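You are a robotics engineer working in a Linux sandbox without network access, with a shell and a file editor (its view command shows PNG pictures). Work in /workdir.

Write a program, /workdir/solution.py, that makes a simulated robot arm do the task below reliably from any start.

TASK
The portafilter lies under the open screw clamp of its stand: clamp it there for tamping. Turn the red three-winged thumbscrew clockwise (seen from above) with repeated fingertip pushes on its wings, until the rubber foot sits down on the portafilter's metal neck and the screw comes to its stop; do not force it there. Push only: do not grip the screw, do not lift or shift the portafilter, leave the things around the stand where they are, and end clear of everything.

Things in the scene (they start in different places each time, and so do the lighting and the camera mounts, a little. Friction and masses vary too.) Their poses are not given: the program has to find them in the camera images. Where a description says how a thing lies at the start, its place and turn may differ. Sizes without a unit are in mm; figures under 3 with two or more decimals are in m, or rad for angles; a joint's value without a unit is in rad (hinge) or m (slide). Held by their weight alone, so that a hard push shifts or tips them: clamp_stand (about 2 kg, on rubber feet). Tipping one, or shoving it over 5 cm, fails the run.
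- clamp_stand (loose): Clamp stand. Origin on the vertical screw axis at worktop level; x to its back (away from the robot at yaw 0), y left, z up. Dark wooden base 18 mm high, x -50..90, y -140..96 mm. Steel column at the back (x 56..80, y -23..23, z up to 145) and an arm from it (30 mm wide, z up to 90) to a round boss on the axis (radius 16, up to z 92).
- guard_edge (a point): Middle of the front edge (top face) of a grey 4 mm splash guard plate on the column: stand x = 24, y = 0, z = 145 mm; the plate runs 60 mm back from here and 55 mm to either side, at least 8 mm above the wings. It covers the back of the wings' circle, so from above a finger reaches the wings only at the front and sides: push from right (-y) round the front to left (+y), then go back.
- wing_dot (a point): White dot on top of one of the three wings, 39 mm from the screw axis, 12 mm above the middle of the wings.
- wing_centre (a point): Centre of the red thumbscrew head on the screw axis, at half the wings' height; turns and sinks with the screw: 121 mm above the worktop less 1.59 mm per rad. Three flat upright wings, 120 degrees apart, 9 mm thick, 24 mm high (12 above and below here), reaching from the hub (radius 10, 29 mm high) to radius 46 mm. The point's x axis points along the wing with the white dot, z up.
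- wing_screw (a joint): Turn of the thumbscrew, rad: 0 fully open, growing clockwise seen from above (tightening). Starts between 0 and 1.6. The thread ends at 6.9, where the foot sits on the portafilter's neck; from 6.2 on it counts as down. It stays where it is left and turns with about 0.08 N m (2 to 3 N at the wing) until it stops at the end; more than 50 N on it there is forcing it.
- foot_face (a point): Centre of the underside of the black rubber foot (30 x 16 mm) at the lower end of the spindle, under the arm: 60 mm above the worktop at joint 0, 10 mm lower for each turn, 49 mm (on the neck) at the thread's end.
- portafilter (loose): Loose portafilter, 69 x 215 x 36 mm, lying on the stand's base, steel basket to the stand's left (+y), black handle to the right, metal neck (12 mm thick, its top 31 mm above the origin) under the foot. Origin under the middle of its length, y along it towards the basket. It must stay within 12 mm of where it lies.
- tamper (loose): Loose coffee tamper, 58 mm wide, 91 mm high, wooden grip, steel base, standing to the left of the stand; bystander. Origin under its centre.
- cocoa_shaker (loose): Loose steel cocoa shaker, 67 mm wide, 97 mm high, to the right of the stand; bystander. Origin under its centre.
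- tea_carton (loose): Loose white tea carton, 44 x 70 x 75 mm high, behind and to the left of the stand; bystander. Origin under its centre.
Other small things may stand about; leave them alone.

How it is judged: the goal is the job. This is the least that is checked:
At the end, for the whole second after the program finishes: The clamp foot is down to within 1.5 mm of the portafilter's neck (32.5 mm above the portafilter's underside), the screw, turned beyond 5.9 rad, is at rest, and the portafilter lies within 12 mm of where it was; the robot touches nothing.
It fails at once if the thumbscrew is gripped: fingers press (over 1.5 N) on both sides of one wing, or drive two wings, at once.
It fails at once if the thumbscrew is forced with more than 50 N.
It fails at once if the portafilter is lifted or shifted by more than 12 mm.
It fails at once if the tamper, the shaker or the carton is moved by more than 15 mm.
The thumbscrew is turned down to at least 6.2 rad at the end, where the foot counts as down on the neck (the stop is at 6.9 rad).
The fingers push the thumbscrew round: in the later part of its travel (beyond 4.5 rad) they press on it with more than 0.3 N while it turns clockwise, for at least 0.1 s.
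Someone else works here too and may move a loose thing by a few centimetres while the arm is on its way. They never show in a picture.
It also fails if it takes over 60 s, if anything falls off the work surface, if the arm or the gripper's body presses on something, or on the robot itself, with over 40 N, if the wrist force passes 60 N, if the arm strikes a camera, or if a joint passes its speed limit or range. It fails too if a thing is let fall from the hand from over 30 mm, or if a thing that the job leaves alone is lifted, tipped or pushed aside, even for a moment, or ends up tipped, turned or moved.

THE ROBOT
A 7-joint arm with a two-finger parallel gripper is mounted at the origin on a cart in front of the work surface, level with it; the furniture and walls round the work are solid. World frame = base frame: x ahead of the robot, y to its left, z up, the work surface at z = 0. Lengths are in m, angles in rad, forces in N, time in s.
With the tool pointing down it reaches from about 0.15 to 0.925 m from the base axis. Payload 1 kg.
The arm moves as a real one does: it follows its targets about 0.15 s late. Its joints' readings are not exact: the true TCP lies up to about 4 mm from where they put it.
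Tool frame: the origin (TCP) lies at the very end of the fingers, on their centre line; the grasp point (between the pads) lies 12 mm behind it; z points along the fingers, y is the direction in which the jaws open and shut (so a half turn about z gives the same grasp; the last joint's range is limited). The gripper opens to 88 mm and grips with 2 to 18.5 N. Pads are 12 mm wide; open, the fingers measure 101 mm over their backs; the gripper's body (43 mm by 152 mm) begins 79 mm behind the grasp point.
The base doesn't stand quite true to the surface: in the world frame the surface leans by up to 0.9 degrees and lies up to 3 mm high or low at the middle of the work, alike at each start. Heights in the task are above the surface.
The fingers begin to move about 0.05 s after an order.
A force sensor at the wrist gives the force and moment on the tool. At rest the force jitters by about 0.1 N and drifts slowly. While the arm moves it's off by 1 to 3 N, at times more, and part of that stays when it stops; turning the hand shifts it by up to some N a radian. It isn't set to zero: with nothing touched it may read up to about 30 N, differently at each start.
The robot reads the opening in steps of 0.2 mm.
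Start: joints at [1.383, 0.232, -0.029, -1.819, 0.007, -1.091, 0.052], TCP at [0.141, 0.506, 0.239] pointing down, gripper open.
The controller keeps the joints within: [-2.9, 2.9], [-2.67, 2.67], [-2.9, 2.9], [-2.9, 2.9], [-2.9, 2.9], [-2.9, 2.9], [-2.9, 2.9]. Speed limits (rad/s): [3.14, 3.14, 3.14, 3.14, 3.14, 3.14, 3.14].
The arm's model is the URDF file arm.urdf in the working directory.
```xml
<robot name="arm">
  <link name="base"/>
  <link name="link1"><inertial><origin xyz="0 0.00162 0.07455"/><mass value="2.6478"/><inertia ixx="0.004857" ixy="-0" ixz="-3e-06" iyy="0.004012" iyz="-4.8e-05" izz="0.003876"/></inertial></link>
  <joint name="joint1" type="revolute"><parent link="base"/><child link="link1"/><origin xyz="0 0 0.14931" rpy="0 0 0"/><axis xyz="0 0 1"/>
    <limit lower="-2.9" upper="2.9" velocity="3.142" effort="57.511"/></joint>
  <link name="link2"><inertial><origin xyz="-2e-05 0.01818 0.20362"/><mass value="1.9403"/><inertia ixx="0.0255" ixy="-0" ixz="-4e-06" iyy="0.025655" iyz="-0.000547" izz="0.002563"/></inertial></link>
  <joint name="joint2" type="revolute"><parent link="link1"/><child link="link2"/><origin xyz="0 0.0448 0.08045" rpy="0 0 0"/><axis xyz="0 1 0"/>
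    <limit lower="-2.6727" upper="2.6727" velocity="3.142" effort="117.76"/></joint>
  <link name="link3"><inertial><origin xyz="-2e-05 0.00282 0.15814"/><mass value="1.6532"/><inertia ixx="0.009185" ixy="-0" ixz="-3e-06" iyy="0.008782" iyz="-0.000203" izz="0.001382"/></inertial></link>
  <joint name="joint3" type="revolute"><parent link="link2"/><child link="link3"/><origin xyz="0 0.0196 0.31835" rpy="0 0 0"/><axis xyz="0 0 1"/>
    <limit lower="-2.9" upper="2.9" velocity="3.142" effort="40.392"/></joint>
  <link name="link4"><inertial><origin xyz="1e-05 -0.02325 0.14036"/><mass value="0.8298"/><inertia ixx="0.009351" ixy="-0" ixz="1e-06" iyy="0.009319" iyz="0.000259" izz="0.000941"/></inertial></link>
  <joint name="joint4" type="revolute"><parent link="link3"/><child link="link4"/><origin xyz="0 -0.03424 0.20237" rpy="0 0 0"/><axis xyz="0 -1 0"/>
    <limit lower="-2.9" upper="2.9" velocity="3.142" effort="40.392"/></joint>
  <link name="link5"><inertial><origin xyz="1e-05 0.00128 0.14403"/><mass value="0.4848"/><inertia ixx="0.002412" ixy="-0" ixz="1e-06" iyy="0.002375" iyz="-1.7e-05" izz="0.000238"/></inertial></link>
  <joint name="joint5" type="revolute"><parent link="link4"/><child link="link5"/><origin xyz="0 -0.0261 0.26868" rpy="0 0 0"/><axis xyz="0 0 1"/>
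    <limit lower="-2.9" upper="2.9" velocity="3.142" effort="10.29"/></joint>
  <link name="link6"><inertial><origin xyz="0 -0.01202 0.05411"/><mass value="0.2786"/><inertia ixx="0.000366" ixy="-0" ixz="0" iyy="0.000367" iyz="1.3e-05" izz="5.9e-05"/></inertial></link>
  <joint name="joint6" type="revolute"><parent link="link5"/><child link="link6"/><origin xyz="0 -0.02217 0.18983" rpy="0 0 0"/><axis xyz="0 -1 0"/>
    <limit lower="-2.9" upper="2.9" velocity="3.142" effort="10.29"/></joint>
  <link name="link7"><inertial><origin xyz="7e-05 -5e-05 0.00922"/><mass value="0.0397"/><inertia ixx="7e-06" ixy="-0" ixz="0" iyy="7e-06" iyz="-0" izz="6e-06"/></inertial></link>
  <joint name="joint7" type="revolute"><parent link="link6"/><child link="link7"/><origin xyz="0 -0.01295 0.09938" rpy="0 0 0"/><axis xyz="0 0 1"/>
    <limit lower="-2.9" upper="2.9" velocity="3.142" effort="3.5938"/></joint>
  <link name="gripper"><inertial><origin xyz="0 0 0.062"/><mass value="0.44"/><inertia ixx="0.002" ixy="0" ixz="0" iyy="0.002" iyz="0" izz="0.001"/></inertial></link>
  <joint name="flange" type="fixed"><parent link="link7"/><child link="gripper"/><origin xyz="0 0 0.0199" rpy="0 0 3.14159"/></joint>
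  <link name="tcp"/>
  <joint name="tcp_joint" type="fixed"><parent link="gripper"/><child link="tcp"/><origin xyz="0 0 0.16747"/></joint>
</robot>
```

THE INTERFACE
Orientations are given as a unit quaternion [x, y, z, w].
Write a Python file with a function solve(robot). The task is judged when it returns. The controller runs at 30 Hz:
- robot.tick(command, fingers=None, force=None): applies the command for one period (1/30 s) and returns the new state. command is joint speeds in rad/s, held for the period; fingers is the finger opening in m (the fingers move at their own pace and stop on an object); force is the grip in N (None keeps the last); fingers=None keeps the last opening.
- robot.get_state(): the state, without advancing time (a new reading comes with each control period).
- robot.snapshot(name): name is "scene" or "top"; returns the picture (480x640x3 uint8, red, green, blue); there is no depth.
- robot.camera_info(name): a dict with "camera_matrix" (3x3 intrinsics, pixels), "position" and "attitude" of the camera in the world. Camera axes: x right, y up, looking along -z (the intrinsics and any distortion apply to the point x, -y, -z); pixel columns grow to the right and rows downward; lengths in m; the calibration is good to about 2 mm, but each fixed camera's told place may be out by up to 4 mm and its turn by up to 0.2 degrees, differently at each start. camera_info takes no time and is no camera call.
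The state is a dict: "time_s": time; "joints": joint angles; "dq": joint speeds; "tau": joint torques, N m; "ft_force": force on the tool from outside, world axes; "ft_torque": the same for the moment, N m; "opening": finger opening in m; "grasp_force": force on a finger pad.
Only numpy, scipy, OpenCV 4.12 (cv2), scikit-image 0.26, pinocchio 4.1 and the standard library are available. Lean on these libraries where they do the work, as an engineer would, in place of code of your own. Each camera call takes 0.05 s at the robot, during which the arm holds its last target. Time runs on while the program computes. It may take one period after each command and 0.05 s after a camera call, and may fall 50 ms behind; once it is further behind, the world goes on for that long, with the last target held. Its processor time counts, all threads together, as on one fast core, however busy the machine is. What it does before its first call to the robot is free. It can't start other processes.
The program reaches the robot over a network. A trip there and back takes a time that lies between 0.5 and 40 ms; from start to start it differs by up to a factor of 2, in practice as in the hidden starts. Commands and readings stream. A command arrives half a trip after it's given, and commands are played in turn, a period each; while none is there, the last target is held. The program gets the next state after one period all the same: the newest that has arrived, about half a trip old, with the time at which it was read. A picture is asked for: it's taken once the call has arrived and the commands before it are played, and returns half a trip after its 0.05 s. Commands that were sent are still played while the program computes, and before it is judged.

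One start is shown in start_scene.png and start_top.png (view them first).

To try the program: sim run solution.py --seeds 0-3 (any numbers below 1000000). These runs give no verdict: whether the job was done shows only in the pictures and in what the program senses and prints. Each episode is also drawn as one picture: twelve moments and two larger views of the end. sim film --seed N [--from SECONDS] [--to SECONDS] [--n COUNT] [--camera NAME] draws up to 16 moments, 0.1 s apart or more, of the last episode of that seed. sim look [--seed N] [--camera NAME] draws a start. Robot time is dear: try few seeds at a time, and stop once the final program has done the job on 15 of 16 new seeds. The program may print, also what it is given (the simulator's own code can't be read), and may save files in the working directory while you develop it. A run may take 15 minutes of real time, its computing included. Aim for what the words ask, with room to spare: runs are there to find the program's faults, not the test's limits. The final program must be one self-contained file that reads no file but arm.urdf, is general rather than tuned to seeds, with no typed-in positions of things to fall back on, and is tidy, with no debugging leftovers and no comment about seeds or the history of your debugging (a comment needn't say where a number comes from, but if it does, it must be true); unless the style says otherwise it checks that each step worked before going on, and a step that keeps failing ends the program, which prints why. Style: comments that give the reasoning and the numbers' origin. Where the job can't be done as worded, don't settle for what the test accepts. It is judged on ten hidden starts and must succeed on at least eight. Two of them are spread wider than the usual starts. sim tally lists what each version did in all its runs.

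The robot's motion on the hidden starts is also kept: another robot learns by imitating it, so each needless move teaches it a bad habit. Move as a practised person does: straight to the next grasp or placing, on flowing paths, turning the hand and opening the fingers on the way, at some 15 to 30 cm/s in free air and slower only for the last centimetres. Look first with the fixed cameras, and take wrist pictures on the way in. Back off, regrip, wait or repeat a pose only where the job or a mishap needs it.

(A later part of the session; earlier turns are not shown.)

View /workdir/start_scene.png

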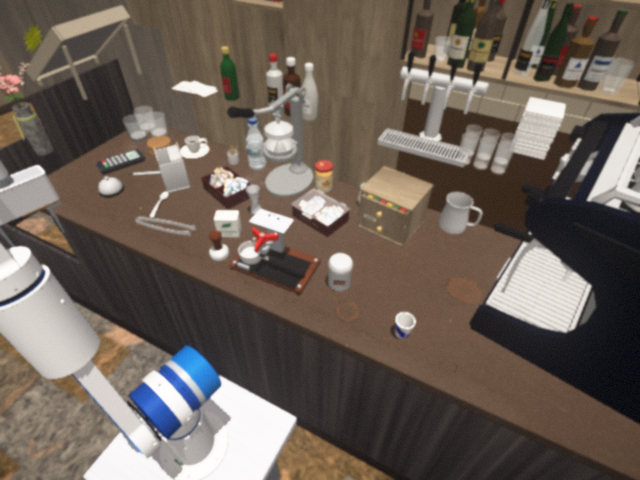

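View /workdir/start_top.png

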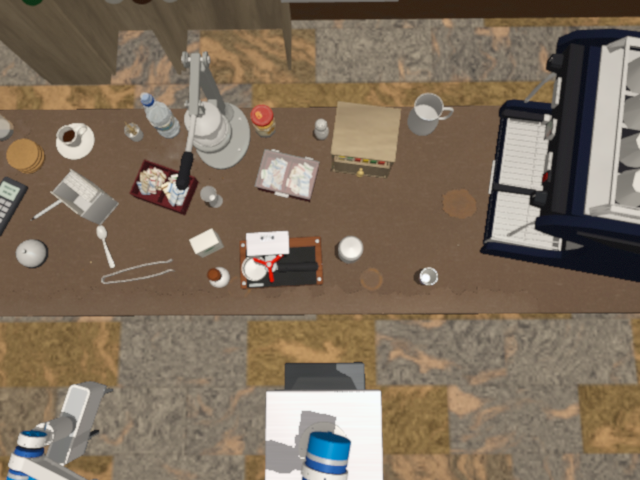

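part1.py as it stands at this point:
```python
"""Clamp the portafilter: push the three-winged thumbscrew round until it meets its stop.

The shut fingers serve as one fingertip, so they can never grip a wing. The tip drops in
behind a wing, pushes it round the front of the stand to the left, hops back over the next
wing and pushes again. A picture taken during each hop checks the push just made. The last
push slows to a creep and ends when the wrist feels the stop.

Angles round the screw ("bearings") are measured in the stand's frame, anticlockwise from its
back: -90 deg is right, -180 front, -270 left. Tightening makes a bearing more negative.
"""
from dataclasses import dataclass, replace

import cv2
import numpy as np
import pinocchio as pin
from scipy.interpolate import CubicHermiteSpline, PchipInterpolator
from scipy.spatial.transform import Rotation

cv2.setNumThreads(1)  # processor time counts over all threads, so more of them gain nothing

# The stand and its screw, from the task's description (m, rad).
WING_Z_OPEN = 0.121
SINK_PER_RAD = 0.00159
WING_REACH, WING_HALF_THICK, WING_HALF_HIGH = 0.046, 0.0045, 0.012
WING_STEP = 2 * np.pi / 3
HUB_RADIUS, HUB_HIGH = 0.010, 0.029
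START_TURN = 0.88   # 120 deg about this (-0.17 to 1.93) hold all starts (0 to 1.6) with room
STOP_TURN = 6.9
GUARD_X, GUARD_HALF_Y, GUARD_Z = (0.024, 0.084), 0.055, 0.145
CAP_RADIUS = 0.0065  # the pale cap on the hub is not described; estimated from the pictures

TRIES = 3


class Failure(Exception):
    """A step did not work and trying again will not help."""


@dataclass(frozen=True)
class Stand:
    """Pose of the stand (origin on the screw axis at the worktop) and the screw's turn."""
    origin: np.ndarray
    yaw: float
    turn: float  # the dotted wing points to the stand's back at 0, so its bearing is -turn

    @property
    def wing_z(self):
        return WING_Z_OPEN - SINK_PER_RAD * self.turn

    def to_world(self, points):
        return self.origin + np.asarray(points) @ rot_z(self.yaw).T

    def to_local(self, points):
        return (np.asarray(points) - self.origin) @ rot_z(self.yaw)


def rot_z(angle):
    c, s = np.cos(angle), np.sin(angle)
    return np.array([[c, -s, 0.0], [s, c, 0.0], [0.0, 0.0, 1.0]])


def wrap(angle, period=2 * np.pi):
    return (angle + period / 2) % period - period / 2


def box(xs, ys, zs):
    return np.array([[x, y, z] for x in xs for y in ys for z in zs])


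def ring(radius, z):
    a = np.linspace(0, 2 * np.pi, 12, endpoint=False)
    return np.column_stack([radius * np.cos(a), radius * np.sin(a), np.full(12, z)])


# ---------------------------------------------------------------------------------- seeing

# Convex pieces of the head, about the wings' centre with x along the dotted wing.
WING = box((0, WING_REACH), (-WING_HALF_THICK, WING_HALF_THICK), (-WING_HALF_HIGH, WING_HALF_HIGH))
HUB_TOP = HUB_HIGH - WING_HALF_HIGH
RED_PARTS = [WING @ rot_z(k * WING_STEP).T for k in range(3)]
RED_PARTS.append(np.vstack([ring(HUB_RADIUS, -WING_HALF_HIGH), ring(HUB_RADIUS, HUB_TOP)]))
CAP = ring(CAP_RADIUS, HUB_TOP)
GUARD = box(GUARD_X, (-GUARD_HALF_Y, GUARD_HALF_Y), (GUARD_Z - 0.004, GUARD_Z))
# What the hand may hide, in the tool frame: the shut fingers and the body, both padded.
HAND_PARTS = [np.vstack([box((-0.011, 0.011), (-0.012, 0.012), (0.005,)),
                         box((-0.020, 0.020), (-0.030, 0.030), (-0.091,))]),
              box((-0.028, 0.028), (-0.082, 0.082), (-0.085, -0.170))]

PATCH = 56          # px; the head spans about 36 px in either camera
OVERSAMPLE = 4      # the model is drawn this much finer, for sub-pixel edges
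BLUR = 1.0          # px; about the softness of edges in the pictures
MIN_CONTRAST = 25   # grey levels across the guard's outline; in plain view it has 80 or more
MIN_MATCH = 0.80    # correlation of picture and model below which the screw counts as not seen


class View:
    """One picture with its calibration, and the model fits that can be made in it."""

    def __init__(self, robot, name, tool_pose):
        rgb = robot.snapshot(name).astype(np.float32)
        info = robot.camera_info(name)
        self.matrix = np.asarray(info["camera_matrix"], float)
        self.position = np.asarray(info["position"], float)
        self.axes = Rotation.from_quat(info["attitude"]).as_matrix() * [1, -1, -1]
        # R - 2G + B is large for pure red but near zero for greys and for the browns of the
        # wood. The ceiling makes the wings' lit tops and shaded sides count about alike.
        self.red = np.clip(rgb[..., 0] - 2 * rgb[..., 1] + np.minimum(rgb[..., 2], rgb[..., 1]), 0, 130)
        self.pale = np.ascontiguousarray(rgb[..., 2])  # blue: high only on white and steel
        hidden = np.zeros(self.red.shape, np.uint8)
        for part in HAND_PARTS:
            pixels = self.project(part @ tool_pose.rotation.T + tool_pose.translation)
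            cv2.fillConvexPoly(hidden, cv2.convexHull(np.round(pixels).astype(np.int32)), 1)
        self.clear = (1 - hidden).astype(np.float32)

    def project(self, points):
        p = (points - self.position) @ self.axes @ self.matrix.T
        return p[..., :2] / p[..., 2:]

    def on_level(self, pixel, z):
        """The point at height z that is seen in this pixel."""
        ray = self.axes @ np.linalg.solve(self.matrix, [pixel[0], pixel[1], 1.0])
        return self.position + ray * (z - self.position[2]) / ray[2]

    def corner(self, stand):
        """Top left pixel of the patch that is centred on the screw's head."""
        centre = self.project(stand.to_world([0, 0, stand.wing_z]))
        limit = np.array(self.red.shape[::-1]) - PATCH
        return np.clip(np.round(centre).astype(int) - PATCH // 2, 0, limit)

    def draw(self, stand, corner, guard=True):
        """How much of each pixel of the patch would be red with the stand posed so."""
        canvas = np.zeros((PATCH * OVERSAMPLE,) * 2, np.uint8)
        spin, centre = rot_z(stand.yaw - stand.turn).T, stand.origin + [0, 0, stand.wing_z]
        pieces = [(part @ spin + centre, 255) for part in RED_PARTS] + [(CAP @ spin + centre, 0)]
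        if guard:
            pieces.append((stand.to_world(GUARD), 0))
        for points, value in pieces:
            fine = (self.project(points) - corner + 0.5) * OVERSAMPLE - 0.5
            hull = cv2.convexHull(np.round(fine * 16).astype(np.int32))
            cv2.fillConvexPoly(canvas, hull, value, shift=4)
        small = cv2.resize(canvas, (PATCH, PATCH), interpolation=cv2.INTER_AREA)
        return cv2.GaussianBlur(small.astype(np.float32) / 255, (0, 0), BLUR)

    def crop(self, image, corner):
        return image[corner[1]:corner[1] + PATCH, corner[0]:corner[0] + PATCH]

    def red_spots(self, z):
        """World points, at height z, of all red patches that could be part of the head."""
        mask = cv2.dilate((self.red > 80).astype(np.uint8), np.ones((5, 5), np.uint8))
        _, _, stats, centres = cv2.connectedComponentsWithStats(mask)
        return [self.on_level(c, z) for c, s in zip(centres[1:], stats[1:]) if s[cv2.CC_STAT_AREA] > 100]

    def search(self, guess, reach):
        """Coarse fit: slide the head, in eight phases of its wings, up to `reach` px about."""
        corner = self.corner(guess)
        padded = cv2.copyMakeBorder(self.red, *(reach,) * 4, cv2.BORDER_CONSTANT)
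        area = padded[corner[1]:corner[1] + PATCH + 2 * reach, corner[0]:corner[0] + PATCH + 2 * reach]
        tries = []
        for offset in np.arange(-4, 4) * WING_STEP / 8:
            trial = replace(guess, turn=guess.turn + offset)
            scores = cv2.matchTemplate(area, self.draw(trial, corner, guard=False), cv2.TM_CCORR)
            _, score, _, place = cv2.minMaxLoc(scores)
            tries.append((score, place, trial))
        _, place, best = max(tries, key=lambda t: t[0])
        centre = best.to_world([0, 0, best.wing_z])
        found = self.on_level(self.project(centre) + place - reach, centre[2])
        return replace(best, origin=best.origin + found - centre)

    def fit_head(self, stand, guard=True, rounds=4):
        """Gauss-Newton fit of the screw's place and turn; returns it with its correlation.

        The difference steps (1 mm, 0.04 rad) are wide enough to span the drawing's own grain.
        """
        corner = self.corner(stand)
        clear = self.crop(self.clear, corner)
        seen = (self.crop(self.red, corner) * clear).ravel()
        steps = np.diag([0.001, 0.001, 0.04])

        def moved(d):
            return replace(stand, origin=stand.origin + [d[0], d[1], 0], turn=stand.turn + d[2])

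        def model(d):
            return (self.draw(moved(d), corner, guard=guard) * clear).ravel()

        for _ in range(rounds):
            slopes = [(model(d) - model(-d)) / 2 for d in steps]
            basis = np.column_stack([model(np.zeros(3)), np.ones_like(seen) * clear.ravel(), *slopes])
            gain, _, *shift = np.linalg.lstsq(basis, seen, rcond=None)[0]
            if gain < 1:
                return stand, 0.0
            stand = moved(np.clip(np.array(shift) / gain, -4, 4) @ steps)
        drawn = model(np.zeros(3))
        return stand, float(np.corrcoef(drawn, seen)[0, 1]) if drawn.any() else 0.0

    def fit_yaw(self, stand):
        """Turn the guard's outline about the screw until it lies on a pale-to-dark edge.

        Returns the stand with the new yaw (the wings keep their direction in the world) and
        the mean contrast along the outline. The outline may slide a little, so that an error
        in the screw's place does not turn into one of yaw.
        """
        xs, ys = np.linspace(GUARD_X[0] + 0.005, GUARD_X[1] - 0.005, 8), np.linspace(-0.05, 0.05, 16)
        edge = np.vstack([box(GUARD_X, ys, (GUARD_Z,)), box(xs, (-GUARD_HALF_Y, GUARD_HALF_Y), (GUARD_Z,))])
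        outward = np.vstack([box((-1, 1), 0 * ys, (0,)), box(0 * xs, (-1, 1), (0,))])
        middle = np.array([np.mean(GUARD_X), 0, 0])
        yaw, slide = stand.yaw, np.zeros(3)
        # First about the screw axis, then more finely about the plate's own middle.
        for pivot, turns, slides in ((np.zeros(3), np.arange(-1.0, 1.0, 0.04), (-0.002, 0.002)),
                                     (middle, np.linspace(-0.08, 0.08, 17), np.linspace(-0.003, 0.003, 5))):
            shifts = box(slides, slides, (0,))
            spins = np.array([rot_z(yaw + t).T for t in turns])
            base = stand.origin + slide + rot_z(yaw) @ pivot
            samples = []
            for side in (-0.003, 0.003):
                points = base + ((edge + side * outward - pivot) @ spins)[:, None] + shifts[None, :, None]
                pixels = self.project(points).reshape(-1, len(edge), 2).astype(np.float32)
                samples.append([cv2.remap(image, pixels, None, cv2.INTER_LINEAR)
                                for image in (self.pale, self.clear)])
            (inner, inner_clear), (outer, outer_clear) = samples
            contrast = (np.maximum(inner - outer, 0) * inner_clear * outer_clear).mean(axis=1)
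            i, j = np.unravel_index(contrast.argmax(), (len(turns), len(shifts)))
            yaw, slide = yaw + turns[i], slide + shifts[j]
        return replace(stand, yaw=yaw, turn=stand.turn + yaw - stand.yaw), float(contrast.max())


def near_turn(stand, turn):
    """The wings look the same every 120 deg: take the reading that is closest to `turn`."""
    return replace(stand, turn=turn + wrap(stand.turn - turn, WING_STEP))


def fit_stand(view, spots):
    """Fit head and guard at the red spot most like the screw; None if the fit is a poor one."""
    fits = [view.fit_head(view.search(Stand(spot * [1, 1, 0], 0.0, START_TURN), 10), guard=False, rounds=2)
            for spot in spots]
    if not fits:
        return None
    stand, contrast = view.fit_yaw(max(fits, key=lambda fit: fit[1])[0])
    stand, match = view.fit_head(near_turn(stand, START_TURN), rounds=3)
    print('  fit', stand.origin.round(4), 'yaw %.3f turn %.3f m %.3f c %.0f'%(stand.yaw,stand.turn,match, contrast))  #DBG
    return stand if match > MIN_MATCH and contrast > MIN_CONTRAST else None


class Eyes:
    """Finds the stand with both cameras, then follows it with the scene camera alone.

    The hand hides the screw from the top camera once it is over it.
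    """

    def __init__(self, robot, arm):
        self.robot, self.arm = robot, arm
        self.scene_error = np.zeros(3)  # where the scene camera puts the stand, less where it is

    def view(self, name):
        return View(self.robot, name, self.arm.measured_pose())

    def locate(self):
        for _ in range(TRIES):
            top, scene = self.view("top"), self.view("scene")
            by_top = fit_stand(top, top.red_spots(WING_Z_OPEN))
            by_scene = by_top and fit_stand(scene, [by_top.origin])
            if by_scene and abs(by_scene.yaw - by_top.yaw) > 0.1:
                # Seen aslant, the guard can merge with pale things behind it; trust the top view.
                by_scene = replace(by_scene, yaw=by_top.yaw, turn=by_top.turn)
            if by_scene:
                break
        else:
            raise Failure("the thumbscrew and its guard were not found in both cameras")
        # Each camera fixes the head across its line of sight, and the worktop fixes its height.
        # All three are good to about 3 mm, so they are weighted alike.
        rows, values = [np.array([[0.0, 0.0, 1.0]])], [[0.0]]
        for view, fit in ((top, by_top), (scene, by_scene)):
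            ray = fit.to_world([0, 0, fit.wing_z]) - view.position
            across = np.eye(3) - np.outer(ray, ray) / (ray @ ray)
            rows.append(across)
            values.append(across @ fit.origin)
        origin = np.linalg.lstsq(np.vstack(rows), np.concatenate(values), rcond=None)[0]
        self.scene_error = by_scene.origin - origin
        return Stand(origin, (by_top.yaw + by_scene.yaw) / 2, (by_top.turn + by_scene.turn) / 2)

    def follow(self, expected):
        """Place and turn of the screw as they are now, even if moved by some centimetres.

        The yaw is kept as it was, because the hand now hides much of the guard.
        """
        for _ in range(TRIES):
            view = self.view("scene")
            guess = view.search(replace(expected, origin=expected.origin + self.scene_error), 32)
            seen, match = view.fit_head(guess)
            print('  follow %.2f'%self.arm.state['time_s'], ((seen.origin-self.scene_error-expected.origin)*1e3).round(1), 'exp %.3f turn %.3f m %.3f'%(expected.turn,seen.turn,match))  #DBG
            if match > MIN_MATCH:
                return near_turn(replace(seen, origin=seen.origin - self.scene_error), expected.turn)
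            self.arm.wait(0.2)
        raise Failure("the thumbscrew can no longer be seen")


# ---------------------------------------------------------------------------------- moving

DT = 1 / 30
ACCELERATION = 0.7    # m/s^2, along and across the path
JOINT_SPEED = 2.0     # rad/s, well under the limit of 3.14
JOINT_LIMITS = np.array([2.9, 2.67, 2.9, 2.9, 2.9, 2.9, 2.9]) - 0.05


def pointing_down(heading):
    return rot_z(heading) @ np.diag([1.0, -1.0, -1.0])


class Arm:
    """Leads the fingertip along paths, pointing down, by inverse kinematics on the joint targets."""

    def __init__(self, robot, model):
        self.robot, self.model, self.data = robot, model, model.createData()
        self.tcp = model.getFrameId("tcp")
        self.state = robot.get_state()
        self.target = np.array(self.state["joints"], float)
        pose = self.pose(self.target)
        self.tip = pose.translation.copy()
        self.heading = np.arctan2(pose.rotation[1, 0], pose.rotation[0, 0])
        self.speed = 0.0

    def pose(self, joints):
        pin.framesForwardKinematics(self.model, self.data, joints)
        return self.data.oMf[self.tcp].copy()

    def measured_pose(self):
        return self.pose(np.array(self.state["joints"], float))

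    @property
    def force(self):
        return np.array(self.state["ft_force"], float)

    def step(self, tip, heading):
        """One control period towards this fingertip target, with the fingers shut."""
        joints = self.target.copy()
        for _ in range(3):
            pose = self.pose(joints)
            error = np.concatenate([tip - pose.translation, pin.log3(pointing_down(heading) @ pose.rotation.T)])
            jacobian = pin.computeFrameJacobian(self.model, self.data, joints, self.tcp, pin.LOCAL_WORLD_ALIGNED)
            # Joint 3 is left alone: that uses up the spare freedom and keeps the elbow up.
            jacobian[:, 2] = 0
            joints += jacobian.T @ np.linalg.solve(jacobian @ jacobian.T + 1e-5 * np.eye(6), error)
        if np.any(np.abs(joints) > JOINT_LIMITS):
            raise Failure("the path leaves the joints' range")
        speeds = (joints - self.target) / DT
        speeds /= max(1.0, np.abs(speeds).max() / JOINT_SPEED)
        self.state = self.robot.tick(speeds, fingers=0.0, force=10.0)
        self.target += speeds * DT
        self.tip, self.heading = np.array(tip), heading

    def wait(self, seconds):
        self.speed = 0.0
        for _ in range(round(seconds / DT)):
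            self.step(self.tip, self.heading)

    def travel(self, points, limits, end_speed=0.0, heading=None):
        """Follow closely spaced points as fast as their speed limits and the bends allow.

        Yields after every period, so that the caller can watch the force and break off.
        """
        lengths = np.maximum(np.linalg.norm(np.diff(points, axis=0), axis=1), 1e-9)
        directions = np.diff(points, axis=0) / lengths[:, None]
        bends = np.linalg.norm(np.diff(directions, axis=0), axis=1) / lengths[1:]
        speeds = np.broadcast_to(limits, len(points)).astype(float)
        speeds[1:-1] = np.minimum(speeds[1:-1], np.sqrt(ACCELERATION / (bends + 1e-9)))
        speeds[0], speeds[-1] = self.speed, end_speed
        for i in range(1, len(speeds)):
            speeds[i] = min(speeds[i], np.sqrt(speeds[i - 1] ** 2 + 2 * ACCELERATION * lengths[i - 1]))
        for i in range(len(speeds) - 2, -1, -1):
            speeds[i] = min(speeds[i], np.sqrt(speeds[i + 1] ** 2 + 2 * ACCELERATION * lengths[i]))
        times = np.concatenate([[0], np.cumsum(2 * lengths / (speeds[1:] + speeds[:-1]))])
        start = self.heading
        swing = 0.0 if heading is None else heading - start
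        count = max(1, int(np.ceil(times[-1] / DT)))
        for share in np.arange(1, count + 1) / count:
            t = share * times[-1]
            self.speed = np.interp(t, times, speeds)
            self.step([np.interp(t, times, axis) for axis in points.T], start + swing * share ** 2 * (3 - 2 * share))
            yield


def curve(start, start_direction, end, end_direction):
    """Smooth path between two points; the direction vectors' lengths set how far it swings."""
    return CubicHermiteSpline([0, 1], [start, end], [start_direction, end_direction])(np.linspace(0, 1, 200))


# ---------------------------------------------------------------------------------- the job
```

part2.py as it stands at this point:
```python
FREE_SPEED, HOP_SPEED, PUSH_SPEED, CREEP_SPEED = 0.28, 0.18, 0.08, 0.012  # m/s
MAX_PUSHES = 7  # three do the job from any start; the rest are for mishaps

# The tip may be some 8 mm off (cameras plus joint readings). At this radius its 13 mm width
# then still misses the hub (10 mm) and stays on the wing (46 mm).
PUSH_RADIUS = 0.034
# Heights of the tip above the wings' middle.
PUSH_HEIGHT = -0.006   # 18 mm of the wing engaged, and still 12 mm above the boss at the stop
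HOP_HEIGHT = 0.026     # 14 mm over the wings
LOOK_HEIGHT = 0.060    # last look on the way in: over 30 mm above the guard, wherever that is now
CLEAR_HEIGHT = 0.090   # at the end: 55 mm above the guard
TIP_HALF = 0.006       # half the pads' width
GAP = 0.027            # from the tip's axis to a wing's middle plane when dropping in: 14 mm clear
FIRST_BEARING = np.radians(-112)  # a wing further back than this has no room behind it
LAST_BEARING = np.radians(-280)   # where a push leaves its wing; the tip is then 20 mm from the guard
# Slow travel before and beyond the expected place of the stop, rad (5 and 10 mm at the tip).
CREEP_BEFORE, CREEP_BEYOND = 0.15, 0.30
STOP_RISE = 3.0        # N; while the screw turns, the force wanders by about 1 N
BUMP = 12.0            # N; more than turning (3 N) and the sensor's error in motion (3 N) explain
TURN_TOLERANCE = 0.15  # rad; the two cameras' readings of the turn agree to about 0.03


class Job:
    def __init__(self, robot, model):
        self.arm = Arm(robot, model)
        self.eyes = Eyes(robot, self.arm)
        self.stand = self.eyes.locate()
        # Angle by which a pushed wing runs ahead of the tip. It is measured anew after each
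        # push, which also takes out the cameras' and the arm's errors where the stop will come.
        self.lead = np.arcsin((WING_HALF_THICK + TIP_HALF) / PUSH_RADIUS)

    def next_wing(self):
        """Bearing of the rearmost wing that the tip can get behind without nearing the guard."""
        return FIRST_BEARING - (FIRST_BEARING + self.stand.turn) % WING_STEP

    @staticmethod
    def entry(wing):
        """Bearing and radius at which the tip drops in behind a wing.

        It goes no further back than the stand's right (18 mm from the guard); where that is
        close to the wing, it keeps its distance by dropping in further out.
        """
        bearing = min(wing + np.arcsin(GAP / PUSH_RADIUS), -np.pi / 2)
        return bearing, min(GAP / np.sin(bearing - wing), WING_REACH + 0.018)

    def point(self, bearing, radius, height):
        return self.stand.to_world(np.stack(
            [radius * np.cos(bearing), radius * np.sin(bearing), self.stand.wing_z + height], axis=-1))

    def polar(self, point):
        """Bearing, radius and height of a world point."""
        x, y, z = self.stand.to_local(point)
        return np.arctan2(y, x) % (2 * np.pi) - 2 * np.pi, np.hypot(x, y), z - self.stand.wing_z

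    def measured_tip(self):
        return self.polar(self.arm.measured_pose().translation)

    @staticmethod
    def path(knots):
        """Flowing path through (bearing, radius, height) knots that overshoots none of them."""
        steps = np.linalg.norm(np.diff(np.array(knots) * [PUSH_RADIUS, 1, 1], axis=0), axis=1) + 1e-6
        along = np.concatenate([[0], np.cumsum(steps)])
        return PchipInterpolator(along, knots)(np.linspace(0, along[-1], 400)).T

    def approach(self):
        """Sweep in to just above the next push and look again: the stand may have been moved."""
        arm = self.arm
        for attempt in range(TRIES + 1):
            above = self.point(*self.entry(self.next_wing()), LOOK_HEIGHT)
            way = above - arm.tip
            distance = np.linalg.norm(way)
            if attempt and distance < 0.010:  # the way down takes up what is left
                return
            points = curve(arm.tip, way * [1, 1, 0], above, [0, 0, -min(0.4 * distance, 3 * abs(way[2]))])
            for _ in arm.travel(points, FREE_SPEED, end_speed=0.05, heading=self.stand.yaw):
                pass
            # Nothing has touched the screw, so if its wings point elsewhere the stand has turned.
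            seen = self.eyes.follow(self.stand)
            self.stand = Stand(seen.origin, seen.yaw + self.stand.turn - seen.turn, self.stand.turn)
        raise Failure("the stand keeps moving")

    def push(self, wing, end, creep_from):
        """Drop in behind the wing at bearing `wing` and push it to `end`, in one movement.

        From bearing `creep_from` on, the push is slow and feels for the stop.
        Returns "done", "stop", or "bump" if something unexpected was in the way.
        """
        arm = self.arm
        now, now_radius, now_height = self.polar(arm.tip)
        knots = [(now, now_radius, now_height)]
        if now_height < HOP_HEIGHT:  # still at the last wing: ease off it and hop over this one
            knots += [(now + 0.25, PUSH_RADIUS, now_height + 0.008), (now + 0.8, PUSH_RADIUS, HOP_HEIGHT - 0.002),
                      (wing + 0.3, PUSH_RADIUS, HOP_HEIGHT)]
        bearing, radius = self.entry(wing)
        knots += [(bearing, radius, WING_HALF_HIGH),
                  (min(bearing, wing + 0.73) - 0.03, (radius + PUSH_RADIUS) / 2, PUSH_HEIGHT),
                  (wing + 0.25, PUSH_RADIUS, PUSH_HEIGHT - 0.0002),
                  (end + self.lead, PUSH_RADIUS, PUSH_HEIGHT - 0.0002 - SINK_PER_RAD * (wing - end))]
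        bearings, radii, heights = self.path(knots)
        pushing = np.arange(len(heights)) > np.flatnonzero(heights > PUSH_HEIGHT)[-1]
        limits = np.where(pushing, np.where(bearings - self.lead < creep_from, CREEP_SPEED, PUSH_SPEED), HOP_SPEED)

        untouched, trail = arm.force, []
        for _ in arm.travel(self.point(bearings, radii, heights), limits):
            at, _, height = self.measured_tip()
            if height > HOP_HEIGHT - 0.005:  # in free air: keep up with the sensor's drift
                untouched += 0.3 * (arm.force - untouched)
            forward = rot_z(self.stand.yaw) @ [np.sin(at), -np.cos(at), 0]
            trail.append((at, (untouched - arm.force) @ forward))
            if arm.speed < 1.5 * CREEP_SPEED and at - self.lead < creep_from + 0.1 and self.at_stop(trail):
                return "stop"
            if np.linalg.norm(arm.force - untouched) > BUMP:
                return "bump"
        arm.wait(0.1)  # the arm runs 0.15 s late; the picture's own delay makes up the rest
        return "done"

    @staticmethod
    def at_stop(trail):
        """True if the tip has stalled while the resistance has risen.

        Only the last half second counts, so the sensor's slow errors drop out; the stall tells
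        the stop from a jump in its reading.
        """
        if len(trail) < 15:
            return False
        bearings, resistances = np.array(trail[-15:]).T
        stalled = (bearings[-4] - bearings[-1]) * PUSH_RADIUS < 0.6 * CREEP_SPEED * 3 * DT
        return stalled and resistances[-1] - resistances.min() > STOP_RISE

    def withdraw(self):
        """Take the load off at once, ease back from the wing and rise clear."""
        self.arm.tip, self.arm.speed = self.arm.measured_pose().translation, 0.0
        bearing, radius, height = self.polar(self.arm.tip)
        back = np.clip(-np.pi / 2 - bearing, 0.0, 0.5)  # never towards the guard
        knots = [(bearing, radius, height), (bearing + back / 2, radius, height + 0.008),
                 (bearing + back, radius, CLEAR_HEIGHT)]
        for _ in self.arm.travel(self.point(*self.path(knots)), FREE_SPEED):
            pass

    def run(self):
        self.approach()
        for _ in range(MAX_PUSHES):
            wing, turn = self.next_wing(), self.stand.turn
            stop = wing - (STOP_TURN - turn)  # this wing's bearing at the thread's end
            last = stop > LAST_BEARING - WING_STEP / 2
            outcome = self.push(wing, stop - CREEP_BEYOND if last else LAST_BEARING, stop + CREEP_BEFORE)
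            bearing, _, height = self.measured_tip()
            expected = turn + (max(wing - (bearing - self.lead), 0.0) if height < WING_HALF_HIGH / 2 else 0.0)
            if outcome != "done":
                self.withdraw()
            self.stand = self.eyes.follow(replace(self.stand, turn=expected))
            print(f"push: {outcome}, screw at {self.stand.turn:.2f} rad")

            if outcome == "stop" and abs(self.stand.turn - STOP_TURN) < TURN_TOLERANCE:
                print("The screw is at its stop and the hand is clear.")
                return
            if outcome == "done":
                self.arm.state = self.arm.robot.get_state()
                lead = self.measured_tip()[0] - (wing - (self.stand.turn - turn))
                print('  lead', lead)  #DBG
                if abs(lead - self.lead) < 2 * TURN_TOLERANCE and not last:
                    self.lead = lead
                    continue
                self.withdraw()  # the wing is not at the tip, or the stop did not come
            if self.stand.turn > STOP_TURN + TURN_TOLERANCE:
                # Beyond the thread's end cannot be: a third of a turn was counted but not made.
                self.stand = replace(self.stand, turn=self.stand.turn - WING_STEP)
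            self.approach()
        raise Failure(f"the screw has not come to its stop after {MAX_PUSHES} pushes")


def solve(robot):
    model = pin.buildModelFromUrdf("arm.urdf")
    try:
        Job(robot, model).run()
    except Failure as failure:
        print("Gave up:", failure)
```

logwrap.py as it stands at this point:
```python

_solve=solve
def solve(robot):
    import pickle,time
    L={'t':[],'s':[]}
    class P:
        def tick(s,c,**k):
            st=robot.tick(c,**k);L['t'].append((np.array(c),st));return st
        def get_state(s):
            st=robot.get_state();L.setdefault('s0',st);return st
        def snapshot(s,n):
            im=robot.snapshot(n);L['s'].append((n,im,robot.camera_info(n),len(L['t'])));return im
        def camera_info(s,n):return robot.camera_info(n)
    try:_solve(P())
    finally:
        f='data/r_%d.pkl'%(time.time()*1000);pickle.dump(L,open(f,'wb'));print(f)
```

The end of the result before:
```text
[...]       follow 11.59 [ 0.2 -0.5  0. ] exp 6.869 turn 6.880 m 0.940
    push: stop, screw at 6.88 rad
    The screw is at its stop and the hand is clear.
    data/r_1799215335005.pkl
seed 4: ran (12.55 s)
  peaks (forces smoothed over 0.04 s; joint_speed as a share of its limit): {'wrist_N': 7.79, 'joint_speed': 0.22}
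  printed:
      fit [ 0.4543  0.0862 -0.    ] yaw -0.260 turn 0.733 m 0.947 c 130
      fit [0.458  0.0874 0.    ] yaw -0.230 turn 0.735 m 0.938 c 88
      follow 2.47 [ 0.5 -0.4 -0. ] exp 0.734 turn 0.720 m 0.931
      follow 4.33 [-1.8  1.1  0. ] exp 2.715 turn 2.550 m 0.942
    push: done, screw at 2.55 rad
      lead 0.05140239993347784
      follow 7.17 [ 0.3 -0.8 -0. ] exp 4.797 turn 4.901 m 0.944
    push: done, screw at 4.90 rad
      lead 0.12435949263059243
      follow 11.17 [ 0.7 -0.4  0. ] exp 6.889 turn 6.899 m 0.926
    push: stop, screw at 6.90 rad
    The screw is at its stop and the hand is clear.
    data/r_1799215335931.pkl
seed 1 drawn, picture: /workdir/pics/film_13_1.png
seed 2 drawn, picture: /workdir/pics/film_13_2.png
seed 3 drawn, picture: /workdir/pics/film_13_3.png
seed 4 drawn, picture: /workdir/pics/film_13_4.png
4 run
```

```bash
cd /workdir; python3 /tmp/p.py data/r_1799215335005.pkl; cp /tmp/z.png /tmp/z3.png; cp /tmp/y.png /tmp/y3.png; python3 /tmp/p.py data/r_1799215335931.pkl 3.9 4.8; sim film --seed 3 --from 2.8 --to 4.3 --n 8 --camera scene
```

View /tmp/z3.png

View /tmp/y.png

```text
3.933 [1.  1.9 1. ] [-9.2 -6.5  1.6] [-0.75 -2.06  0.21]
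3.967 [3.4 3.  0.9] [-7.4 -4.6  1.4] [-1.07 -2.59 -0.18]
4.000 [5.9 3.9 0.7] [-5.4 -2.8  1.2] [-1.32 -2.55 -0.15]
4.033 [8.4 4.6 0.5] [-3.3 -1.2  1. ] [-1.22 -2.01 -0.56]
4.067 [11.   5.1  0.4] [-1.   0.2  0.8] [-1.78 -1.31 -0.47]
4.100 [13.6  5.5  0.2] [1.3 1.5 0.6] [-1.46 -1.69 -0.38]
4.133 [16.1  5.6 -0. ] [3.7 2.5 0.5] [-1.62 -1.84 -0.29]
4.167 [18.   5.5 -0.2] [6.2 3.4 0.3] [-2.15 -2.44  0.43]
4.200 [19.2  5.5 -0.2] [8.7 4.3 0.1] [-1.62 -1.53 -0.02]
4.233 [19.5  5.4 -0.3] [11.2  5.1 -0.1] [-1.35 -1.13 -0.2 ]
4.267 [19.5  5.4 -0.3] [13.5  5.7 -0.2] [-1.93 -0.75 -0.73]
4.300 [19.5  5.4 -0.3] [15.4  6.  -0.3] [-1.51 -0.74 -0.83]
4.333 [19.5  5.4 -0.3] [16.9  6.2 -0.4] [-1.58 -0.31 -0.17]
4.433 [19.2  5.5  0. ] [18.6  6.2 -0.5] [-2.41 -0.18  0.6 ]
4.467 [18.4  5.7  0.8] [18.6  6.2 -0.5] [-2.58  0.1   0.46]
4.500 [17.   6.1  2.1] [18.6  6.2 -0.5] [-2.49  0.17  0.37]
4.533 [15.1  6.4  3.9] [18.6  6.2 -0.5] [-2.09  0.07  0.21]
4.567 [12.6  6.6  6.3] [18.5  6.2 -0.4] [-1.36  0.67 -1.4 ]
4.600 [9.8 6.3 9.4] [18.6  6.4  0.3] [-0.52  0.94 -1.33]
4.633 [ 7.   5.8 13.4] [18.5  6.7  1.7] [ 0.89  0.83 -0.21]
4.667 [ 4.3  5.1 18.1] [17.7  6.8  3.7] [ 0.95  1.21 -0.51]
4.700 [ 1.8  4.2 22.4] [15.9  6.8  6.2] [ 0.84  0.76 -0.28]
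4.733 [-0.4  3.2 25.8] [13.4  6.4  9.1] [ 1.2   0.3  -0.19]
4.767 [-2.5  2.1 28.3] [10.6  6.  12.5] [ 0.88 -0.01  0.35]
picture: /workdir/pics/part_0_3.png
```

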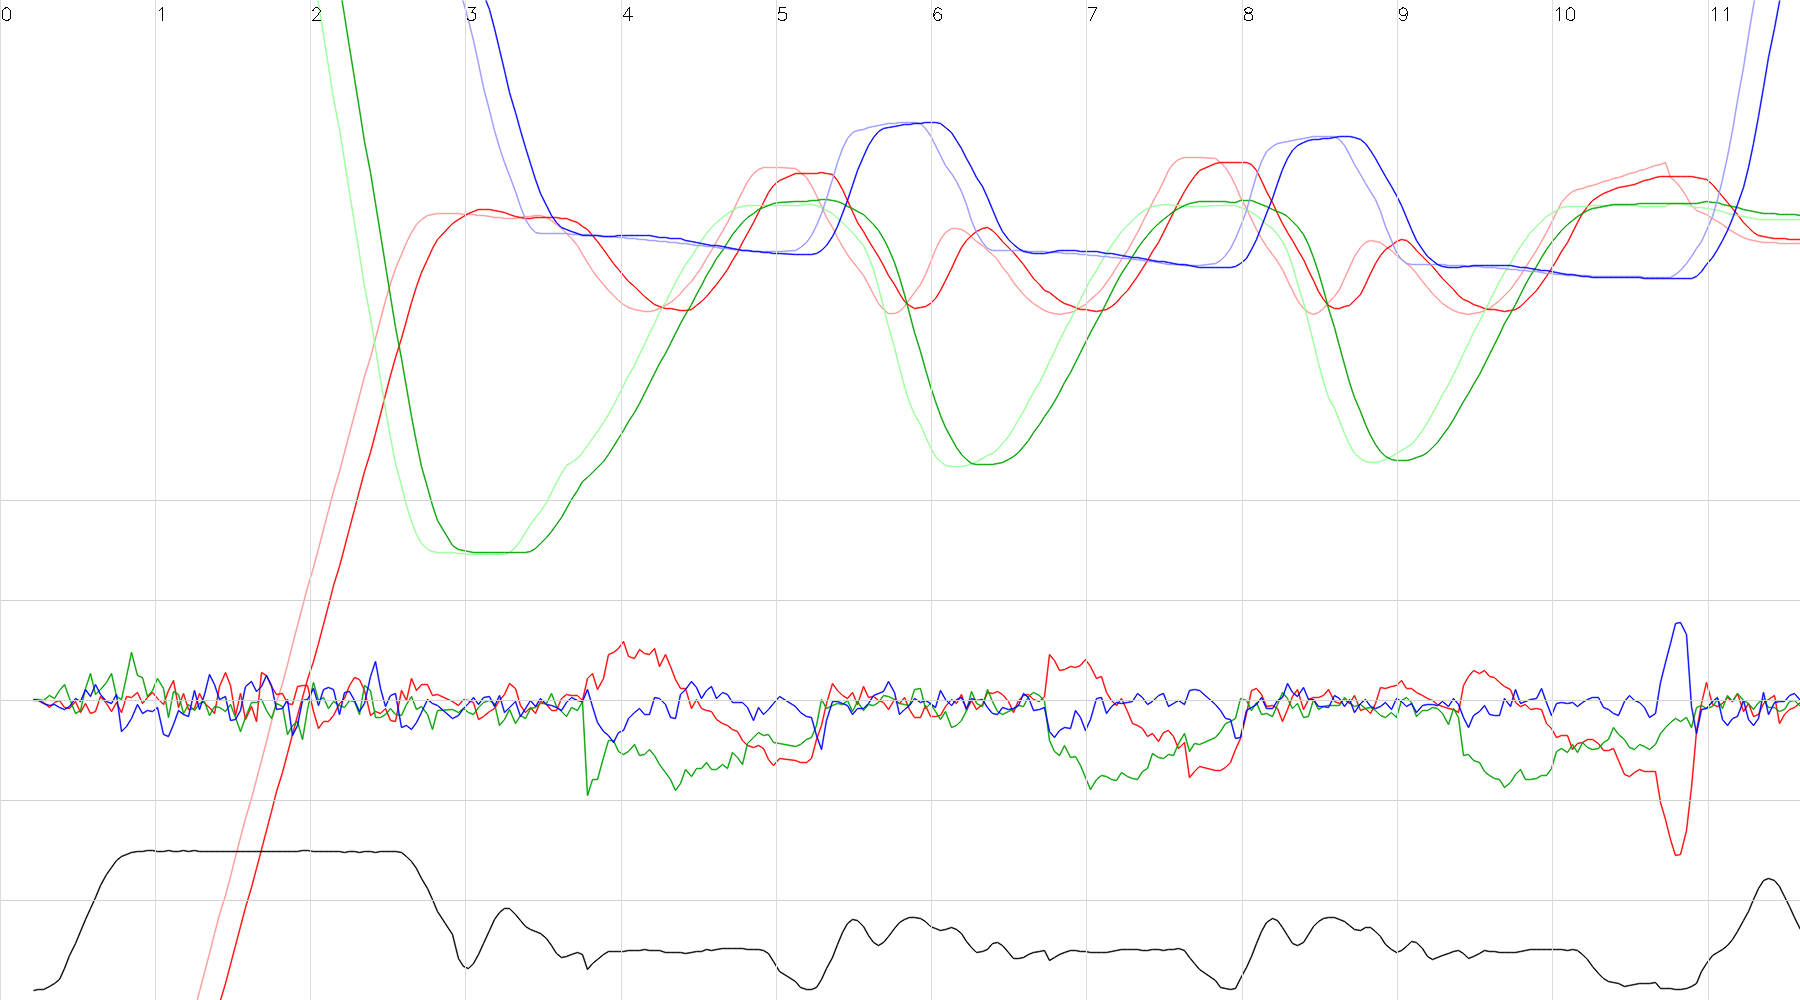

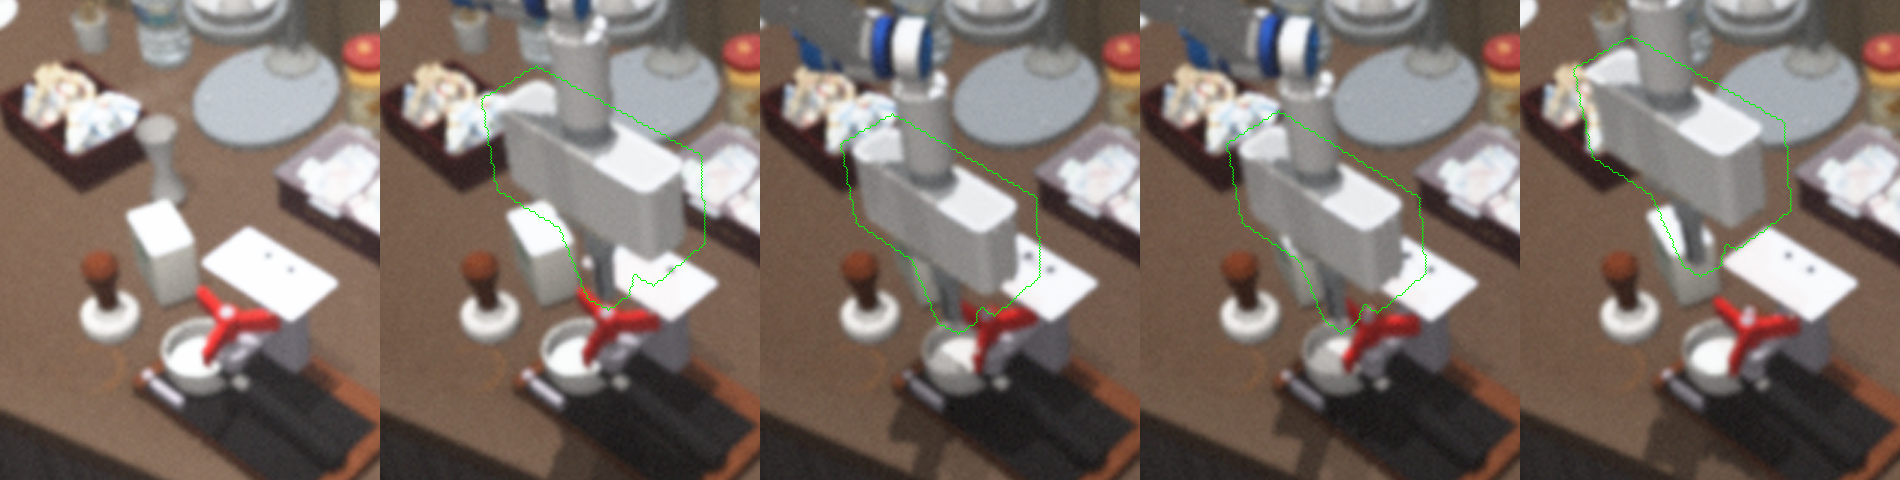

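```bash
cd /workdir; python3 - <<'E'
s=open('part1.py').read()+open('part2.py').read()
def rep(a,b):
    global s
    assert s.count(a)==1,a
    s=s.replace(a,b)
rep('''    def __init__(self, robot, name, tool_pose):
        rgb = robot.snapshot(name).astype(np.float32)
        info = robot.camera_info(name)
''','''    def __init__(self, picture, info, tool_pose):
        rgb = picture.astype(np.float32)
''')
rep('''        return View(self.robot, name, self.arm.measured_pose())
''','''        picture = self.robot.snapshot(name)
        self.arm.state = self.robot.get_state()
        return View(picture, self.robot.camera_info(name), self.arm.measured_pose())
''')
a=s.index("    def follow(self");b=s.index("# ---------------------------------------------------------------------------------- moving")
s=s[:a]+'''    def follow(self, expected):
        """Place and turn of the screw as they are now, or None if it is not seen.

        The search reaches 32 px, which is 8 cm or more. The yaw is kept as it was, because the
        hand now hides much of the guard.
        """
        view = self.view("scene")
        guess = view.search(replace(expected, origin=expected.origin + self.scene_error), 32)
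        seen, match = view.fit_head(guess)
        print('  follow %.2f'%self.arm.state['time_s'], ((seen.origin-self.scene_error-expected.origin)*1e3).round(1), 'exp %.3f turn %.3f m %.3f'%(expected.turn,seen.turn,match))  #DBG
        if match < MIN_MATCH:
            return None
        return near_turn(replace(seen, origin=seen.origin - self.scene_error), expected.turn)


'''+s[b:]
rep("self.red > 80","self.red > 65")
rep('''    def approach(self):''','''    def look(self, turn):
        """The stand as it is now, with the screw near `turn`; the hand rises if it is in the way."""
        for attempt in range(TRIES):
            if attempt:
                self.withdraw(CLEAR_HEIGHT + 0.04 * attempt)
            seen = self.eyes.follow(replace(self.stand, turn=turn))
            if seen:
                return seen
        raise Failure("the thumbscrew can no longer be seen")

    def approach(self):''')
rep('''            if attempt and distance < 0.010:  # the way down takes up what is left
                return
''','''            if attempt and np.linalg.norm(way[:2]) < 0.010:  # the way down takes up what is left
                return
''')
rep("seen = self.eyes.follow(self.stand)\n","seen = self.look(self.stand.turn)\n")
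rep('''(now + 0.25, PUSH_RADIUS, now_height + 0.008), (now + 0.8, PUSH_RADIUS, HOP_HEIGHT - 0.002),
                      (wing + 0.3,''','''(now + 0.25, PUSH_RADIUS, now_height + 0.009),
                      (now + 0.9, PUSH_RADIUS, HOP_HEIGHT - 0.005),
                      (wing + 0.3,''')
rep("def withdraw(self):","def withdraw(self, to_height=CLEAR_HEIGHT):")
rep("(bearing + back, radius, CLEAR_HEIGHT)]","(bearing + back, radius, to_height)]")
a=s.index("    def run(self)");b=s.index("def solve(")
s=s[:a]+'''    def run(self):
        in_step = False  # the last push ended as planned, with its wing at the tip
        for _ in range(MAX_PUSHES):
            if not in_step:
                self.approach()
            wing, turn = self.next_wing(), self.stand.turn
            stop = wing - (STOP_TURN - turn)  # this wing's bearing at the thread's end
            last = stop > LAST_BEARING - WING_STEP / 2
            # Without a freshly measured lead, the place of the stop is known less well.
            doubt = 0.0 if in_step else 0.3
            end = stop - CREEP_BEYOND - doubt if last else LAST_BEARING
            outcome = self.push(wing, end, stop + CREEP_BEFORE + doubt)

            bearing, _, height = self.measured_tip()
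            pushed = max(wing - (bearing - self.lead), 0.0) if height < WING_HALF_HIGH / 2 else 0.0
            if last or outcome != "done":
                self.withdraw()
            self.stand = self.look(turn + pushed)
            print(f"Push ended with '{outcome}'; the screw is at {self.stand.turn:.2f} rad.")
            if outcome == "stop" and self.stand.turn > STOP_TURN - TURN_TOLERANCE:
                print("The screw is at its stop and the hand is clear.")
                return

            bearing, _, height = self.measured_tip()
            lead = bearing - (wing - (self.stand.turn - turn))
            print('  lead %.3f'%lead)  #DBG
            in_step = height < 0 and abs(lead - self.lead) < LEAD_TOLERANCE
            if in_step:
                self.lead = lead
            elif height < 0:
                self.withdraw()
            if outcome == "done" and self.stand.turn > STOP_TURN + TURN_TOLERANCE:
                # Past the thread's end cannot be: a third of a turn was counted but never made.
                self.stand = replace(self.stand, turn=self.stand.turn - WING_STEP)
        if in_step:
            self.withdraw()
        raise Failure(f"the screw has not come to its stop after {MAX_PUSHES} pushes")


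'''+s[b:]
rep("\n\n\nclass Job:","\nLEAD_TOLERANCE = 0.45  # rad, 15 mm: a wing further from its expected place has slipped off the tip\n\n\nclass Job:")
rep("pushes again. A picture taken during each hop checks the push just made. The last\npush slows","pushes again. A picture taken at the end of each push checks it. The last\npush slows")
open('src.py','w').write(s)
E
cat > mk.sh <<'E'
grep -v '#DBG' src.py > solution.py; cat src.py logwrap.py > dev.py
E
sh mk.sh
# fault injection: pretend the stand was moved and turned after the first look
cat src.py > inj.py; cat >> inj.py <<'E'

_loc=Eyes.locate
def locate(self):
    s=_loc(self); k=int(s.origin[0]*1e4)%4
    d=[(-.035,-.03),(.04,-.01),(.0,.045),(-.04,.02)][k]; print('inject',d)
    return Stand(s.origin+[d[0],d[1],0],s.yaw+(0.2 if k%2 else -0.2),s.turn)
Eyes.locate=locate
E
cat logwrap.py >> inj.py; sim run inj.py --seeds 5-7
```

```text
seed 5: ran (12.56 s)
  peaks (forces smoothed over 0.04 s; joint_speed as a share of its limit): {'wrist_N': 7.5, 'joint_speed': 0.21}
  printed:
      fit [0.4925 0.1687 0.    ] yaw -0.150 turn 0.905 m 0.937 c 125
      fit [0.4952 0.17   0.    ] yaw -0.140 turn 0.900 m 0.948 c 89
    inject (-0.035, -0.03)
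      follow 2.39 [38.1 29.4 -0. ] exp 0.902 turn 0.707 m 0.899
      follow 2.91 [-2.6  0.5  0. ] exp 0.902 turn 0.906 m 0.940
      follow 4.69 [-2.3  0.4 -0. ] exp 2.694 turn 2.640 m 0.938
    Push ended with 'done'; the screw is at 2.64 rad.
      lead 0.142
      follow 7.38 [ 0.5  0.2 -0. ] exp 4.774 turn 4.877 m 0.939
    Push ended with 'done'; the screw is at 4.88 rad.
      lead 0.197
      follow 11.25 [ 0.5 -1.1 -0. ] exp 6.874 turn 6.904 m 0.926
    Push ended with 'stop'; the screw is at 6.90 rad.
    The screw is at its stop and the hand is clear.
    data/r_1799215457131.pkl
seed 6: ran (12.37 s)
  peaks (forces smoothed over 0.04 s; joint_speed as a share of its limit): {'wrist_N': 7.55, 'joint_speed': 0.22}
  printed:
      fit [ 0.5121  0.0427 -0.    ] yaw 0.070 turn 1.014 m 0.933 c 104
      fit [ 0.5157  0.0472 -0.    ] yaw 0.060 turn 1.007 m 0.950 c 85
    inject (-0.04, 0.02)
      follow 2.63 [ 40.2 -19.6  -0. ] exp 1.011 turn 1.205 m 0.947
      follow 3.07 [ 0.7 -0.1 -0. ] exp 1.011 turn 1.016 m 0.946
      follow 4.80 [-1.5  0.4  0. ] exp 2.703 turn 2.750 m 0.954
    Push ended with 'done'; the screw is at 2.75 rad.
      lead 0.276
      follow 7.33 [ 0.3  0.1 -0. ] exp 4.796 turn 4.840 m 0.959
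    Push ended with 'done'; the screw is at 4.84 rad.
      lead 0.283
      follow 11.07 [ 0.1 -1.   0. ] exp 6.852 turn 6.906 m 0.949
    Push ended with 'stop'; the screw is at 6.91 rad.
    The screw is at its stop and the hand is clear.
    data/r_1799215456931.pkl
seed 7: ran (13.2 s)
  peaks (forces smoothed over 0.04 s; joint_speed as a share of its limit): {'wrist_N': 7.45, 'joint_speed': 0.22}
  printed:
      fit [ 0.5641 -0.1243 -0.    ] yaw 0.040 turn 1.352 m 0.948 c 138
      fit [ 0.5629 -0.1237 -0.    ] yaw 0.040 turn 1.380 m 0.933 c 95
    inject (0.04, -0.01)
      follow 3.42 [-41.8   9.9   0. ] exp 1.366 turn 1.594 m 0.916
      follow 3.92 [ 0.2 -0.4 -0. ] exp 1.366 turn 1.350 m 0.926
      follow 5.53 [-0.6  0.9 -0. ] exp 2.702 turn 2.686 m 0.939
    Push ended with 'done'; the screw is at 2.69 rad.
      lead 0.244
      follow 8.12 [-1.  -0.4 -0. ] exp 4.789 turn 4.816 m 0.931
    Push ended with 'done'; the screw is at 4.82 rad.
      lead 0.197
      follow 11.89 [0.7 0.1 0. ] exp 6.836 turn 6.870 m 0.930
    Push ended with 'stop'; the screw is at 6.87 rad.
    The screw is at its stop and the hand is clear.
    data/r_1799215459371.pkl
seed 5 drawn, picture: /workdir/pics/film_16_5.png
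seed 6 drawn, picture: /workdir/pics/film_16_6.png
seed 7 drawn, picture: /workdir/pics/film_16_7.png
3 run
```

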